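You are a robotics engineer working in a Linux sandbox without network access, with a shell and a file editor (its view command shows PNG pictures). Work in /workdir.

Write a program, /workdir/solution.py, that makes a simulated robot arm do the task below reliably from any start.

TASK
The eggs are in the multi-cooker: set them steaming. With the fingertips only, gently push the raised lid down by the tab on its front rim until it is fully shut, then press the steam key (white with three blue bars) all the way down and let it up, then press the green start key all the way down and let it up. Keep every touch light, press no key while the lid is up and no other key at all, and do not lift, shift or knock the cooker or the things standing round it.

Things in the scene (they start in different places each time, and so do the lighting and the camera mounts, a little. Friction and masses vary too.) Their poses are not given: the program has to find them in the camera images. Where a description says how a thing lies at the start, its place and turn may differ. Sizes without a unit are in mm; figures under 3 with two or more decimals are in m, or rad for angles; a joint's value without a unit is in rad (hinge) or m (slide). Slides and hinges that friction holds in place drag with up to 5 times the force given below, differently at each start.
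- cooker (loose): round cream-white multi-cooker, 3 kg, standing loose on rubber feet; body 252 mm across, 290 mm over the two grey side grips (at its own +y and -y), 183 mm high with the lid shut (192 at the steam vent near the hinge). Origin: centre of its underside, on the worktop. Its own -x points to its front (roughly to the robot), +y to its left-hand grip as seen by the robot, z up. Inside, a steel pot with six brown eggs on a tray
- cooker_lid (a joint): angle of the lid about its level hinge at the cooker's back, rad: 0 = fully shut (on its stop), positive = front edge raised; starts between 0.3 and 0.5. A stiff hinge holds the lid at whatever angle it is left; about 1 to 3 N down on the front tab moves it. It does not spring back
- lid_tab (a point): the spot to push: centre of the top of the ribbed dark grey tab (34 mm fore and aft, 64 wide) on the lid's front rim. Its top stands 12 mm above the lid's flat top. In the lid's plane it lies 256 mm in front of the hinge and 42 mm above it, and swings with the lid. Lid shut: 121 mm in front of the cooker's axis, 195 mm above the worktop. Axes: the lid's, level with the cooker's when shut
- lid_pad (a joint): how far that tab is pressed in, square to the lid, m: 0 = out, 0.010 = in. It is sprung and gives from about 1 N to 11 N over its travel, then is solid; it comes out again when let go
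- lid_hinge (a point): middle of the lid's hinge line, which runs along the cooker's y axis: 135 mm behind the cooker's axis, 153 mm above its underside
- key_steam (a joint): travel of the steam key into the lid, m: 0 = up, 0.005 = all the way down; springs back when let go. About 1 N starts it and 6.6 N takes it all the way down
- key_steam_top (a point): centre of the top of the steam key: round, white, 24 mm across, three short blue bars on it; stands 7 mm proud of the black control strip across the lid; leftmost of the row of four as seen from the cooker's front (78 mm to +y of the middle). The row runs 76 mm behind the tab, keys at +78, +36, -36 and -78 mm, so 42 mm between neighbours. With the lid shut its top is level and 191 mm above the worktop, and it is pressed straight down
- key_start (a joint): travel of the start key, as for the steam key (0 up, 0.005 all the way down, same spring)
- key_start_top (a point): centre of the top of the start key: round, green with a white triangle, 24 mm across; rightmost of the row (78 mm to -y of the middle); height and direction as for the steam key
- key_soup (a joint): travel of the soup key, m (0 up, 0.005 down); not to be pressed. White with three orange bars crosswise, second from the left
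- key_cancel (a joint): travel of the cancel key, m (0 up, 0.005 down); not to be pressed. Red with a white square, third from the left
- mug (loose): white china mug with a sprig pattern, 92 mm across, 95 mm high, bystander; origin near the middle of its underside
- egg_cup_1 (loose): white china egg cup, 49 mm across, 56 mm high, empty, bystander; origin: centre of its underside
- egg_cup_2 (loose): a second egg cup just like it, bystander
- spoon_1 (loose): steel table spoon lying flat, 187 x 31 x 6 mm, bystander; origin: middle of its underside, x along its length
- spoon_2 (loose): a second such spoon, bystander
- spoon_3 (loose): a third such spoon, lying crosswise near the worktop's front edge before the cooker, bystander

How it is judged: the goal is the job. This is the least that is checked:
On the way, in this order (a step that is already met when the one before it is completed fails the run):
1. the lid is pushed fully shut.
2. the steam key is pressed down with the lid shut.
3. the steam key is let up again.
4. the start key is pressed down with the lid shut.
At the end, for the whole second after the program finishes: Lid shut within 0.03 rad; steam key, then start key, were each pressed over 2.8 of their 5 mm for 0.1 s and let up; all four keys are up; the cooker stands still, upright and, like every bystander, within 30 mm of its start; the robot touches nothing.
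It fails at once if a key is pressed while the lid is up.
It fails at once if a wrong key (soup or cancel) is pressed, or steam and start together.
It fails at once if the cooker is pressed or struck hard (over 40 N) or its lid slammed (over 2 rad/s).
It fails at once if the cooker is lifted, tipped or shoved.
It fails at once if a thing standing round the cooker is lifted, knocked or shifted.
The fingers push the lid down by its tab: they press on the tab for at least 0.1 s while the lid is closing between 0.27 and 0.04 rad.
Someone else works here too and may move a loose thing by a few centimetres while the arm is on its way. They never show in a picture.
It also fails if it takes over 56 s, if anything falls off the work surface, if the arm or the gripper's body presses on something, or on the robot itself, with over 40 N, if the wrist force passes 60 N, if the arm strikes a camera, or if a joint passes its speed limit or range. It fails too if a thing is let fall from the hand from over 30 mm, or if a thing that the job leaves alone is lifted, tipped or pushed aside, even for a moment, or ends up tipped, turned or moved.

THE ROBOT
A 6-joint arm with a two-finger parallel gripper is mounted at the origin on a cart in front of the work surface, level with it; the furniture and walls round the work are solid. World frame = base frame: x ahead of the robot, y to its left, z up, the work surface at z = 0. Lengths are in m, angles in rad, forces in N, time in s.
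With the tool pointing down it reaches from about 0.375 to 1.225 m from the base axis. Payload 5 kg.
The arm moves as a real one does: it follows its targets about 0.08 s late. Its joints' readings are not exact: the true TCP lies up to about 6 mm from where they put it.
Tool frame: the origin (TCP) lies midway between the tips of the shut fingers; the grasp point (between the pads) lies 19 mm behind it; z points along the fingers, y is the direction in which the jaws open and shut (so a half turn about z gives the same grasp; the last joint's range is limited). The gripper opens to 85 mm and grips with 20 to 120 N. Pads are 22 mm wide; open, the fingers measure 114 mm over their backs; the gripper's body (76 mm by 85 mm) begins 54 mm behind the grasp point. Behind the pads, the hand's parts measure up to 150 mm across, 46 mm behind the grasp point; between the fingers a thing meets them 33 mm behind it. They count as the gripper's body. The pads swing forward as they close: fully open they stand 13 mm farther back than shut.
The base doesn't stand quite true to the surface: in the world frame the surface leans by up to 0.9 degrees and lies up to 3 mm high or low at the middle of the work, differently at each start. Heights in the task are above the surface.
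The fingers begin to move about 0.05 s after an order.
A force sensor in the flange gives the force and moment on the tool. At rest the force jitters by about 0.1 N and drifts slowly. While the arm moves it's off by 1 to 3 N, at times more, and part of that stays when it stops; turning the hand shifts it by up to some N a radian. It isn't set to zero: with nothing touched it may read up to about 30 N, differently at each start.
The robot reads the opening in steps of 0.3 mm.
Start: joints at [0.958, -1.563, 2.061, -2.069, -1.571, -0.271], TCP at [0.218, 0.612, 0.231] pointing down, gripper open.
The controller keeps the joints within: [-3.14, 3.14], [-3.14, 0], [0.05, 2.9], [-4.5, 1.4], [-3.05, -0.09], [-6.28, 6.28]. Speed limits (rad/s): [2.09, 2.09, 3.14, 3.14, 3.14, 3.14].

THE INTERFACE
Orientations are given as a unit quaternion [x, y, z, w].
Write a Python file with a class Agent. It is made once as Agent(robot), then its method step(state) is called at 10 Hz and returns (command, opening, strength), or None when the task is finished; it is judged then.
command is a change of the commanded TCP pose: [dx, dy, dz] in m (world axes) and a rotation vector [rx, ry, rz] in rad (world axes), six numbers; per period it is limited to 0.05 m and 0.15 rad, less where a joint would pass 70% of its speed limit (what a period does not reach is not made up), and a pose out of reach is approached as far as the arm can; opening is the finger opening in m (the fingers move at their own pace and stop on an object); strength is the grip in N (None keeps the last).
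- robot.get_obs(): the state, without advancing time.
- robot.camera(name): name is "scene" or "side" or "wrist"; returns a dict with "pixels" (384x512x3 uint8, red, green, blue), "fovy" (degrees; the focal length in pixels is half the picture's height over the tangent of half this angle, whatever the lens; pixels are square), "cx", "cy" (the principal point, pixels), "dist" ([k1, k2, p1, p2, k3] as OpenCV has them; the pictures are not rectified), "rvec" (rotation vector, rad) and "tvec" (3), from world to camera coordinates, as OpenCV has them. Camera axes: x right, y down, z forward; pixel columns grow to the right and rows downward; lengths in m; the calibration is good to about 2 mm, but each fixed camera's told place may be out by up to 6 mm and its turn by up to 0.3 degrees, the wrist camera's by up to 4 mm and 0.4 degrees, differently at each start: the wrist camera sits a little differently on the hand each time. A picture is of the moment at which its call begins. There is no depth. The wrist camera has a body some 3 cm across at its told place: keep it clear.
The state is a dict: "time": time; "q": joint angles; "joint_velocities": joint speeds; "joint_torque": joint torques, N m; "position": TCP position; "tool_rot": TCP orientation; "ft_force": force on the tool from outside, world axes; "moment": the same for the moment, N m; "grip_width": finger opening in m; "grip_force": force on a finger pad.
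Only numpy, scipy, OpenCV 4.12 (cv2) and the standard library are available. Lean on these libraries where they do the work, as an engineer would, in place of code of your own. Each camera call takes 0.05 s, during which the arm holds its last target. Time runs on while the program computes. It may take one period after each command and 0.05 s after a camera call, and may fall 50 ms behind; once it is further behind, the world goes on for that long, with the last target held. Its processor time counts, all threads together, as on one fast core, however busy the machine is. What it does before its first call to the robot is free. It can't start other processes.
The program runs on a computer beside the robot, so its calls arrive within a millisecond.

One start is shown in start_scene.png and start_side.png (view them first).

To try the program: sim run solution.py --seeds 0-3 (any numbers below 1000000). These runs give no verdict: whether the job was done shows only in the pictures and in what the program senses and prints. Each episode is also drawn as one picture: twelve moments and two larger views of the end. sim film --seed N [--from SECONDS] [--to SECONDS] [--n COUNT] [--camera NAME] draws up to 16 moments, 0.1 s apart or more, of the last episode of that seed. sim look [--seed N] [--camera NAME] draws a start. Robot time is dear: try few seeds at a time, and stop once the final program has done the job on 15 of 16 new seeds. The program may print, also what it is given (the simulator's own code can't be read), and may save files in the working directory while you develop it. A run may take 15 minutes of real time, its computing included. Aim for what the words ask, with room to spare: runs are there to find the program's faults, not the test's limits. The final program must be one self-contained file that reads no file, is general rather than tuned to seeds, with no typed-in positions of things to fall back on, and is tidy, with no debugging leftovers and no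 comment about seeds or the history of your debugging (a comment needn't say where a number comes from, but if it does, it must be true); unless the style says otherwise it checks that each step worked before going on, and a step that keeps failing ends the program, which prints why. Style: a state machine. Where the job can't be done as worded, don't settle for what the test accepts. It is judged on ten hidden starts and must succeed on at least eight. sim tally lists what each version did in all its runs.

View /workdir/start_scene.png

View /workdir/start_side.png

```bash
cd /workdir; ls -la; sim --help; sim run --help; sim look --help; sim film --help; nproc; python3 -c "import cv2,scipy,numpy;print(cv2.__version__,scipy.__version__,numpy.__version__)"
```

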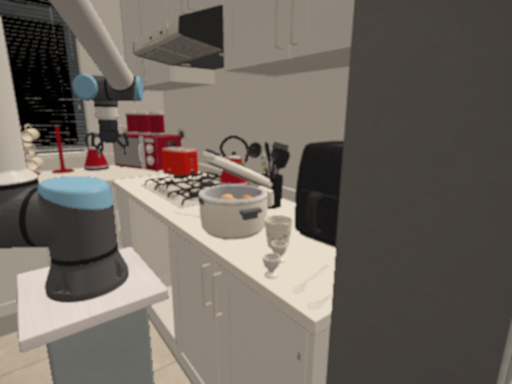

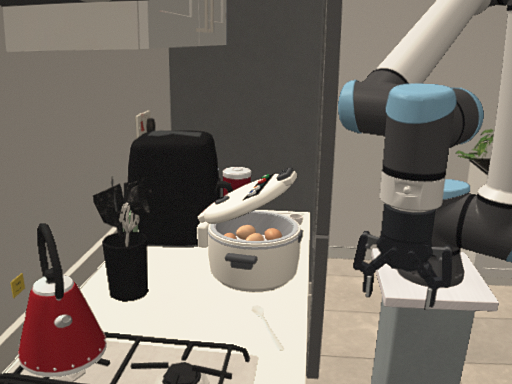

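```text
total 528
drwxr-xr-x  3 agent agent   4096 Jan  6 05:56 .
drwxr-xr-x 23 root  root    4096 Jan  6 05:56 ..
drwxr-xr-x  2 agent agent   4096 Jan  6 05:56 pics
-rw-r--r--  1 agent agent 241352 Jan  1  1970 start_scene.png
-rw-r--r--  1 agent agent 284784 Jan  1  1970 start_side.png
usage: sim [-h] {run,look,film,tally} ...

positional arguments:
  {run,look,film,tally}

options:
  -h, --help            show this help message and exit
usage: sim run [-h] [--seeds SEEDS] [--film] program

positional arguments:
  program

options:
  -h, --help     show this help message and exit
  --seeds SEEDS
  --film
usage: sim look [-h] [--seed SEED] [--camera CAMERA]

options:
  -h, --help       show this help message and exit
  --seed SEED
  --camera CAMERA
usage: sim film [-h] [--seed SEED] [--from START] [--to STOP] [--n N]
                [--camera CAMERA]

options:
  -h, --help       show this help message and exit
  --seed SEED
  --from START
  --to STOP
  --n N
  --camera CAMERA
4
4.12.0 1.16.1 2.3.5
```

```bash
cd /workdir; mkdir -p d; cat > probe.py <<'E'
import numpy as np, cv2, pickle, time
class Agent:
    def __init__(s, robot):
        s.r=robot
    def step(s, st):
        np.set_printoptions(precision=4,suppress=True)
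        print(st)
        o={}
        for n in ['scene','side','wrist']:
            c=s.r.camera(n); o[n]=c
            R=cv2.Rodrigues(np.array(c['rvec'],float))[0]
            print(n,{k:v for k,v in c.items() if k!='pixels'}, 'pos',-R.T@np.array(c['tvec']),'\n',R)
        o['st']=st
        pickle.dump(o,open('d/p%d.pkl'%(time.time()*1000),'wb'))
        return None
E
sim run probe.py --seeds 0-5; ls d pics
```

```text
seed 0: ran (1.45 s)
  peaks (forces smoothed over 0.04 s; joint_speed as a share of its limit): {'wrist_N': 0.02, 'joint_speed': 0.0}
  printed:
    {'time': 0.0, 'q': array([ 0.958 , -1.5633,  2.0612, -2.0688, -1.5708, -0.271 ]), 'joint_velocities': array([ 0.0003, -0.0005, -0.0013, -0.0001, -0.002 ,  0.    ]), 'joint_torque': array([  0.0023, -42.9222, -41.1419,  -4.0959,  -0.0221,   0.0032]), 'position': array([0.2179, 0.6124, 0.2313]), 'tool_rot': array([ 0.8171,  0.5766,  0.    , -0.    ]), 'ft_force': array([  7.8395,  15.0607, -25.2262]), 'moment': array([ 0.3802, -0.4666, -0.1597]), 'grip_force': 0.0, 'grip_width': 0.085446}
    scene {'fovy': 64.14523061077381, 'cx': 258.87187797306876, 'cy': 188.8897029456955, 'dist': array([0.0092, 0.    , 0.    , 0.    , 0.    ]), 'rvec': array([ 1.6987, -0.626 ,  0.4508]), 'tvec': array([-0.4339,  0.2687,  0.7988])} pos [-0.1012 -0.8447  0.4181] 
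     [[ 0.7794 -0.6255 -0.0371]
     [-0.1631 -0.1453 -0.9758]
     [ 0.605   0.7666 -0.2153]]
    side {'fovy': 42.95733619643413, 'cx': 250.35247203172221, 'cy': 191.6074565129985, 'dist': array([-0.1343,  0.    ,  0.    ,  0.    ,  0.    ]), 'rvec': array([ 0.1509, -2.4686,  1.7894]), 'tvec': array([0.5206, 0.214 , 1.3898])} pos [0.3417 1.3114 0.6418] 
     [[-0.9912 -0.1319 -0.014 ]
     [-0.0277  0.3093 -0.9506]
     [ 0.1297 -0.9418 -0.3102]]
    wrist {'fovy': 60.779540233527634, 'cx': 259.4035881446214, 'cy': 192.09923132135938, 'dist': array([-0.0942,  0.    ,  0.    ,  0.    ,  0.    ]), 'rvec': array([-2.7972,  0.4823,  0.0751]), 'tvec': array([0.0051, 0.5809, 0.5768])} pos [0.2391 0.6875 0.3745] 
     [[ 0.9422 -0.3349 -0.0004]
     [-0.3192 -0.8983  0.3019]
     [-0.1015 -0.2843 -0.9533]]
seed 1: ran (1.45 s)
  peaks (forces smoothed over 0.04 s; joint_speed as a share of its limit): {'wrist_N': 0.03, 'joint_speed': 0.0}
  printed:
    {'time': 0.0, 'q': array([ 0.958 , -1.5633,  2.0612, -2.0688, -1.5708, -0.271 ]), 'joint_velocities': array([-0.0003,  0.0001, -0.0005, -0.0001,  0.0012,  0.0012]), 'joint_torque': array([ -0.6852, -41.8546, -41.464 ,  -4.1246,  -0.0227,   0.0076]), 'position': array([0.2179, 0.6124, 0.2313]), 'tool_rot': array([ 0.8171,  0.5765,  0.    , -0.    ]), 'ft_force': array([  2.2409, -14.3626,  -6.505 ]), 'moment': array([-0.1557,  0.0567, -0.1687]), 'grip_force': 0.0, 'grip_width': 0.085446}
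    scene {'fovy': 64.14523061077381, 'cx': 258.87187797306876, 'cy': 188.8897029456955, 'dist': array([0.0092, 0.    , 0.    , 0.    , 0.    ]), 'rvec': array([ 1.7254, -0.6191,  0.4698]), 'tvec': array([-0.4491,  0.2641,  0.7738])} pos [-0.0798 -0.8225  0.4328] 
     [[ 0.778  -0.6281 -0.0125]
     [-0.157  -0.1752 -0.9719]
     [ 0.6083  0.7581 -0.2349]]
    side {'fovy': 42.95733619643413, 'cx': 250.35247203172221, 'cy': 191.6074565129985, 'dist': array([-0.1343,  0.    ,  0.    ,  0.    ,  0.    ]), 'rvec': array([ 0.1509, -2.4977,  1.7914]), 'tvec': array([0.516 , 0.2122, 1.4131])} pos [0.3672 1.3222 0.6519] 
     [[-0.9931 -0.1169  0.005 ]
     [-0.0422  0.3182 -0.9471]
     [ 0.1091 -0.9408 -0.3209]]
    wrist {'fovy': 60.779540233527634, 'cx': 259.4035881446214, 'cy': 192.09923132135938, 'dist': array([-0.0942,  0.    ,  0.    ,  0.    ,  0.    ]), 'rvec': array([-2.7972,  0.4823,  0.0751]), 'tvec': array([0.0051, 0.5809, 0.5768])} pos [0.2391 0.6875 0.3745] 
     [[ 0.9422 -0.3349 -0.0004]
     [-0.3192 -0.8983  0.3019]
     [-0.1015 -0.2843 -0.9533]]
seed 2: ran (1.45 s)
  peaks (forces smoothed over 0.04 s; joint_speed as a share of its limit): {'wrist_N': 0.02, 'joint_speed': 0.0}
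  printed:
    {'time': 0.0, 'q': array([ 0.958 , -1.5633,  2.0612, -2.0688, -1.5708, -0.271 ]), 'joint_velocities': array([-0.0003, -0.0004,  0.0002,  0.0007,  0.0005, -0.0008]), 'joint_torque': array([  0.1679, -43.1885, -41.0654,  -4.089 ,  -0.0187,  -0.0057]), 'position': array([0.2179, 0.6124, 0.2313]), 'tool_rot': array([ 0.8171,  0.5766,  0.    , -0.    ]), 'ft_force': array([ -0.5862,  -5.4691, -21.6497]), 'moment': array([ 0.184 ,  0.2964, -0.0789]), 'grip_force': 0.0, 'grip_width': 0.085446}
    scene {'fovy': 64.14523061077381, 'cx': 258.87187797306876, 'cy': 188.8897029456955, 'dist': array([0.0092, 0.    , 0.    , 0.    , 0.    ]), 'rvec': array([ 1.7189, -0.6038,  0.4806]), 'tvec': array([-0.445 ,  0.2472,  0.8026])} pos [-0.1071 -0.8459  0.4199] 
     [[ 0.7805 -0.6251 -0.0004]
     [-0.1398 -0.1739 -0.9748]
     [ 0.6093  0.7609 -0.2231]]
    side {'fovy': 42.95733619643413, 'cx': 250.35247203172221, 'cy': 191.6074565129985, 'dist': array([-0.1343,  0.    ,  0.    ,  0.    ,  0.    ]), 'rvec': array([ 0.1383, -2.4746,  1.7652]), 'tvec': array([0.5489, 0.2044, 1.3922])} pos [0.3625 1.3098 0.659 ] 
     [[-0.991  -0.1309 -0.0276]
     [-0.0165  0.3244 -0.9458]
     [ 0.1328 -0.9368 -0.3237]]
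    wrist {'fovy': 60.779540233527634, 'cx': 259.4035881446214, 'cy': 192.09923132135938, 'dist': array([-0.0942,  0.    ,  0.    ,  0.    ,  0.    ]), 'rvec': array([-2.7972,  0.4823,  0.0751]), 'tvec': array([0.0051, 0.5809, 0.5768])} pos [0.2391 0.6875 0.3745] 
     [[ 0.9422 -0.3349 -0.0004]
     [-0.3192 -0.8983  0.3019]
     [-0.1015 -0.2843 -0.9533]]
seed 3: ran (1.45 s)
  peaks (forces smoothed over 0.04 s; joint_speed as a share of its limit): {'wrist_N': 0.02, 'joint_speed': 0.0}
  printed:
    {'time': 0.0, 'q': array([ 0.958 , -1.5633,  2.0612, -2.0688, -1.5708, -0.271 ]), 'joint_velocities': array([-0.0009,  0.0005, -0.0004,  0.0009, -0.0014, -0.0001]), 'joint_torque': array([  0.8025, -43.349 , -41.0185,  -4.0755,   0.0127,  -0.0013]), 'position': array([0.2179, 0.6124, 0.2313]), 'tool_rot': array([ 0.8171,  0.5766,  0.    , -0.    ]), 'ft_force': array([ 7.1102, -0.0113,  0.6978]), 'moment': array([-0.0006, -0.0934, -0.0453]), 'grip_force': 0.0, 'grip_width': 0.085446}
    scene {'fovy': 64.14523061077381, 'cx': 258.87187797306876, 'cy': 188.8897029456955, 'dist': array([0.0092, 0.    , 0.    , 0.    , 0.    ]), 'rvec': array([ 1.7257, -0.5572,  0.4984]), 'tvec': array([-0.4381,  0.2407,  0.7927])} pos [-0.1028 -0.8317  0.4195] 
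     [[ 0.7938 -0.6071  0.0352]
     [-0.1024 -0.1904 -0.9763]
     [ 0.5995  0.7714 -0.2133]]
    side {'fovy': 42.95733619643413, 'cx': 250.35247203172221, 'cy': 191.6074565129985, 'dist': array([-0.1343,  0.    ,  0.    ,  0.    ,  0.    ]), 'rvec': array([ 0.2031, -2.4795,  1.7813]), 'tvec': array([0.5238, 0.2168, 1.3864])} pos [0.3316 1.3114 0.6432] 
     [[-0.9879 -0.155   0.0109]
     [-0.0598  0.3145 -0.9474]
     [ 0.1434 -0.9365 -0.3199]]
    wrist {'fovy': 60.779540233527634, 'cx': 259.4035881446214, 'cy': 192.09923132135938, 'dist': array([-0.0942,  0.    ,  0.    ,  0.    ,  0.    ]), 'rvec': array([-2.7972,  0.4823,  0.0751]), 'tvec': array([0.0051, 0.5809, 0.5768])} pos [0.2391 0.6875 0.3745] 
     [[ 0.9422 -0.3349 -0.0004]
     [-0.3192 -0.8983  0.3019]
     [-0.1015 -0.2843 -0.9533]]
seed 4: ran (1.45 s)
  peaks (forces smoothed over 0.04 s; joint_speed as a share of its limit): {'wrist_N': 0.04, 'joint_speed': 0.0}
  printed:
    {'time': 0.0, 'q': array([ 0.958 , -1.5633,  2.0612, -2.0688, -1.5708, -0.271 ]), 'joint_velocities': array([-0.    ,  0.0002, -0.0003, -0.0001, -0.0011,  0.0003]), 'joint_torque': array([ -0.4923, -41.9135, -41.4616,  -4.1218,  -0.0299,  -0.0043]), 'position': array([0.2179, 0.6124, 0.2313]), 'tool_rot': array([ 0.8171,  0.5766,  0.    , -0.    ]), 'ft_force': array([-17.7153,  -1.4974,  -5.3496]), 'moment': array([ 0.0161,  0.5531, -0.1972]), 'grip_force': 0.0, 'grip_width': 0.085446}
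    scene {'fovy': 64.14523061077381, 'cx': 258.87187797306876, 'cy': 188.8897029456955, 'dist': array([0.0092, 0.    , 0.    , 0.    , 0.    ]), 'rvec': array([ 1.7567, -0.6239,  0.4751]), 'tvec': array([-0.4475,  0.2592,  0.785 ])} pos [-0.0865 -0.8172  0.4566] 
     [[ 0.7764 -0.6303 -0.0008]
     [-0.1668 -0.2041 -0.9646]
     [ 0.6078  0.7491 -0.2636]]
    side {'fovy': 42.95733619643413, 'cx': 250.35247203172221, 'cy': 191.6074565129985, 'dist': array([-0.1343,  0.    ,  0.    ,  0.    ,  0.    ]), 'rvec': array([ 0.223 , -2.4797,  1.8133]), 'tvec': array([0.5294, 0.2564, 1.4004])} pos [0.3548 1.3247 0.6531] 
     [[-0.9876 -0.1527  0.0356]
     [-0.0802  0.297  -0.9515]
     [ 0.1347 -0.9426 -0.3056]]
    wrist {'fovy': 60.779540233527634, 'cx': 259.4035881446214, 'cy': 192.09923132135938, 'dist': array([-0.0942,  0.    ,  0.    ,  0.    ,  0.    ]), 'rvec': array([-2.7972,  0.4823,  0.0751]), 'tvec': array([0.0051, 0.5809, 0.5768])} pos [0.2391 0.6875 0.3745] 
     [[ 0.9422 -0.3349 -0.0004]
     [-0.3192 -0.8983  0.3019]
     [-0.1015 -0.2843 -0.9533]]
seed 5: ran (1.45 s)
  peaks (forces smoothed over 0.04 s; joint_speed as a share of its limit): {'wrist_N': 0.04, 'joint_speed': 0.0}
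  printed:
    {'time': 0.0, 'q': array([ 0.958 , -1.5633,  2.0612, -2.0688, -1.5708, -0.271 ]), 'joint_velocities': array([ 0.0006,  0.0011, -0.0007, -0.0011,  0.0004, -0.0003]), 'joint_torque': array([  0.0167, -43.2373, -41.0671,  -4.0818,  -0.0361,   0.0037]), 'position': array([0.2179, 0.6124, 0.2313]), 'tool_rot': array([ 0.8171,  0.5766,  0.0001, -0.    ]), 'ft_force': array([  3.4435, -17.7133,  -3.4645]), 'moment': array([-1.0548, -0.3496,  0.7321]), 'grip_force': 0.0, 'grip_width': 0.085446}
    scene {'fovy': 64.14523061077381, 'cx': 258.87187797306876, 'cy': 188.8897029456955, 'dist': array([0.0092, 0.    , 0.    , 0.    , 0.    ]), 'rvec': array([ 1.6817, -0.623 ,  0.4789]), 'tvec': array([-0.4382,  0.2796,  0.7618])} pos [-0.0962 -0.8186  0.4137] 
     [[ 0.7703 -0.6372 -0.0225]
     [-0.1422 -0.1372 -0.9803]
     [ 0.6216  0.7583 -0.1963]]
    side {'fovy': 42.95733619643413, 'cx': 250.35247203172221, 'cy': 191.6074565129985, 'dist': array([-0.1343,  0.    ,  0.    ,  0.    ,  0.    ]), 'rvec': array([ 0.122 , -2.4942,  1.767 ]), 'tvec': array([0.5293, 0.1907, 1.3954])} pos [0.3712 1.304  0.6523] 
     [[-0.9934 -0.1125 -0.0212]
     [-0.0173  0.3307 -0.9436]
     [ 0.1132 -0.937  -0.3305]]
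    wrist {'fovy': 60.779540233527634, 'cx': 259.4035881446214, 'cy': 192.09923132135938, 'dist': array([-0.0942,  0.    ,  0.    ,  0.    ,  0.    ]), 'rvec': array([-2.7972,  0.4823,  0.0751]), 'tvec': array([0.0051, 0.5809, 0.5768])} pos [0.2391 0.6875 0.3745] 
     [[ 0.9422 -0.3349 -0.0004]
     [-0.3192 -0.8983  0.3019]
     [-0.1015 -0.2843 -0.9533]]
6 run
d:
p1799215058627.pkl
p1799215058846.pkl
p1799215059047.pkl
p1799215059080.pkl
p1799215065801.pkl
p1799215066067.pkl

pics:
```

```bash
cd /workdir; cat > v.py <<'E'
import pickle,glob,cv2,numpy as np
fs=sorted(glob.glob('d/p*.pkl'))
a=[];b=[]
for f in fs:
    o=pickle.load(open(f,'rb'))
    a.append(cv2.resize(o['scene']['pixels'][110:290,150:350,::-1],None,fx=2.6,fy=2.6,interpolation=cv2.INTER_CUBIC))
    b.append(cv2.resize(o['side']['pixels'][130:310,150:350,::-1],None,fx=2.6,fy=2.6,interpolation=cv2.INTER_CUBIC))
cv2.imwrite('a.png',np.vstack([np.hstack(a[:3]),np.hstack(a[3:])]))
cv2.imwrite('b.png',np.vstack([np.hstack(b[:3]),np.hstack(b[3:])]))
cv2.imwrite('w.png',o['wrist']['pixels'][...,::-1])
E
python3 v.py
```

View /workdir/a.png

View /workdir/b.png

View /workdir/w.png

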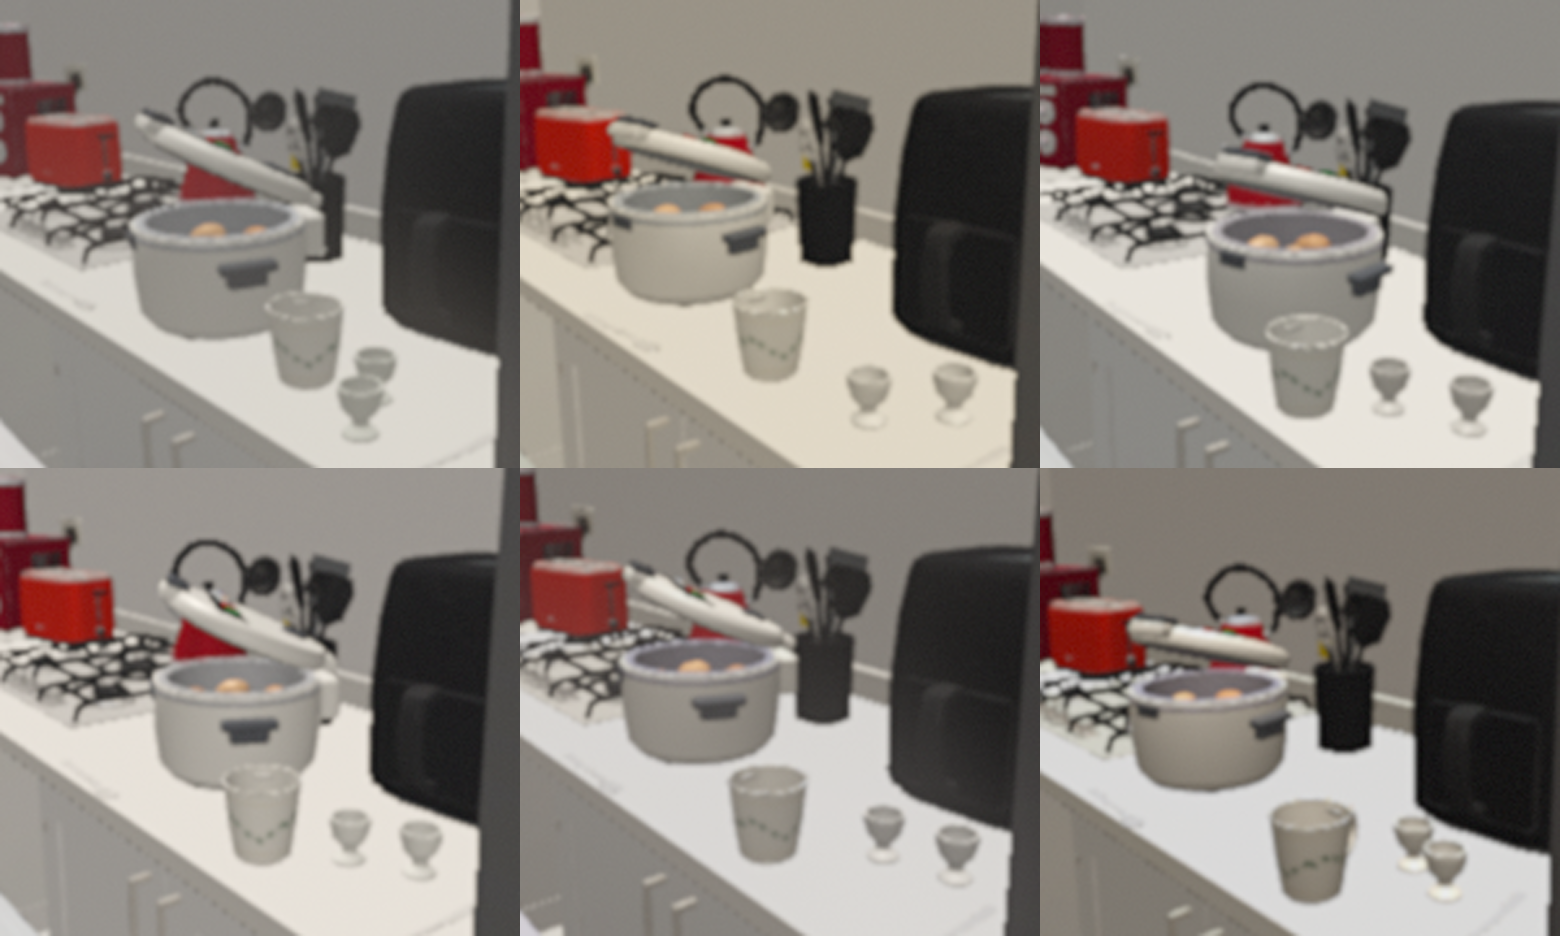

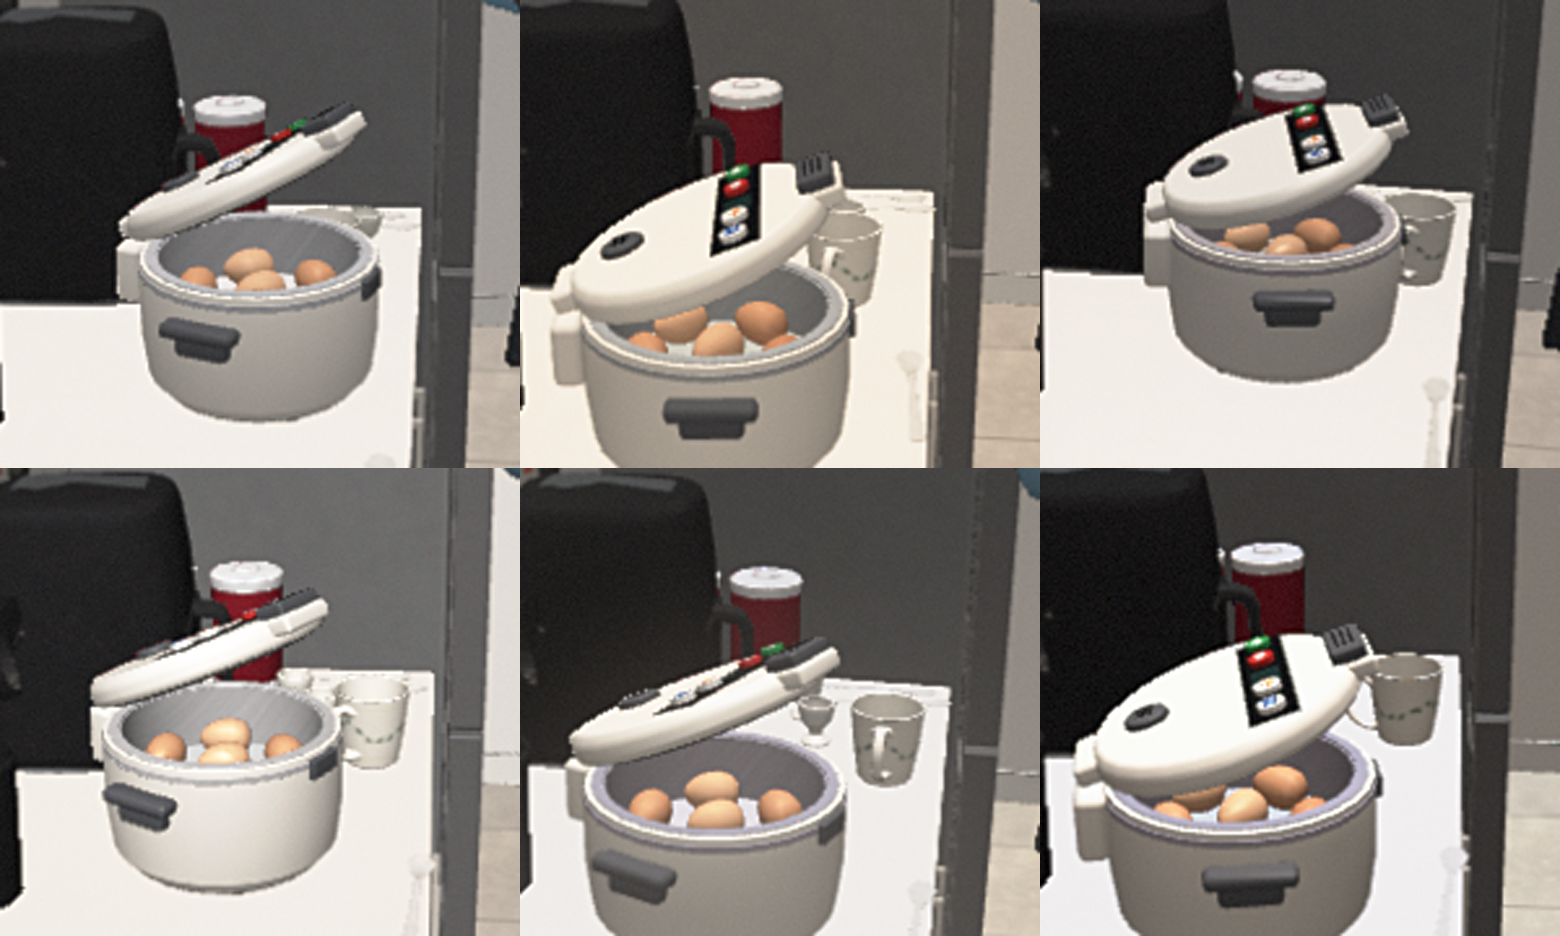

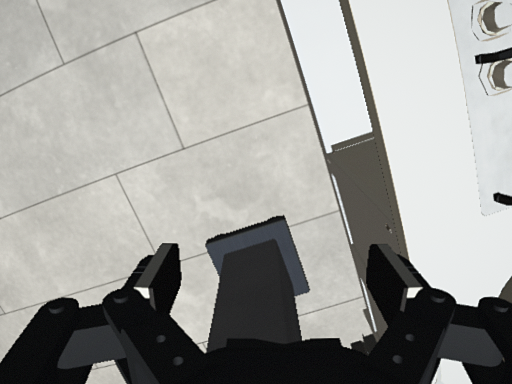

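```bash
cd /workdir; cat > v.py <<'E'
import pickle,glob,cv2,numpy as np
fs=sorted(glob.glob('d/p*.pkl'))
o=pickle.load(open(fs[0],'rb'))
def proj(c,P):
    f=192/np.tan(np.radians(c['fovy'])/2);K=np.array([[f,0,c['cx']],[0,f,c['cy']],[0,0,1]])
    return cv2.projectPoints(np.array(P,float).reshape(-1,3),c['rvec'],c['tvec'],K,c['dist'])[0].reshape(-1,2)
out=[]
for n in ['scene','side']:
    im=cv2.resize(o[n]['pixels'][...,::-1],None,fx=2,fy=2,interpolation=cv2.INTER_CUBIC)
    for x,z,col in [(0.45,0,(0,0,255)),(1.05,0,(0,0,255)),(0.7,0.55,(0,255,0)),(0.7,0.6,(255,0,0)),(1.05,0.55,(0,255,255))]:
        p=proj(o[n],[[x,y,z] for y in np.arange(-0.6,0.61,0.2)])*2
        for q in p: cv2.circle(im,tuple(int(v) for v in q),3,col,-1)
    out.append(im)
cv2.imwrite('a.png',np.hstack(out))
E
python3 v.py
```

View /workdir/a.png

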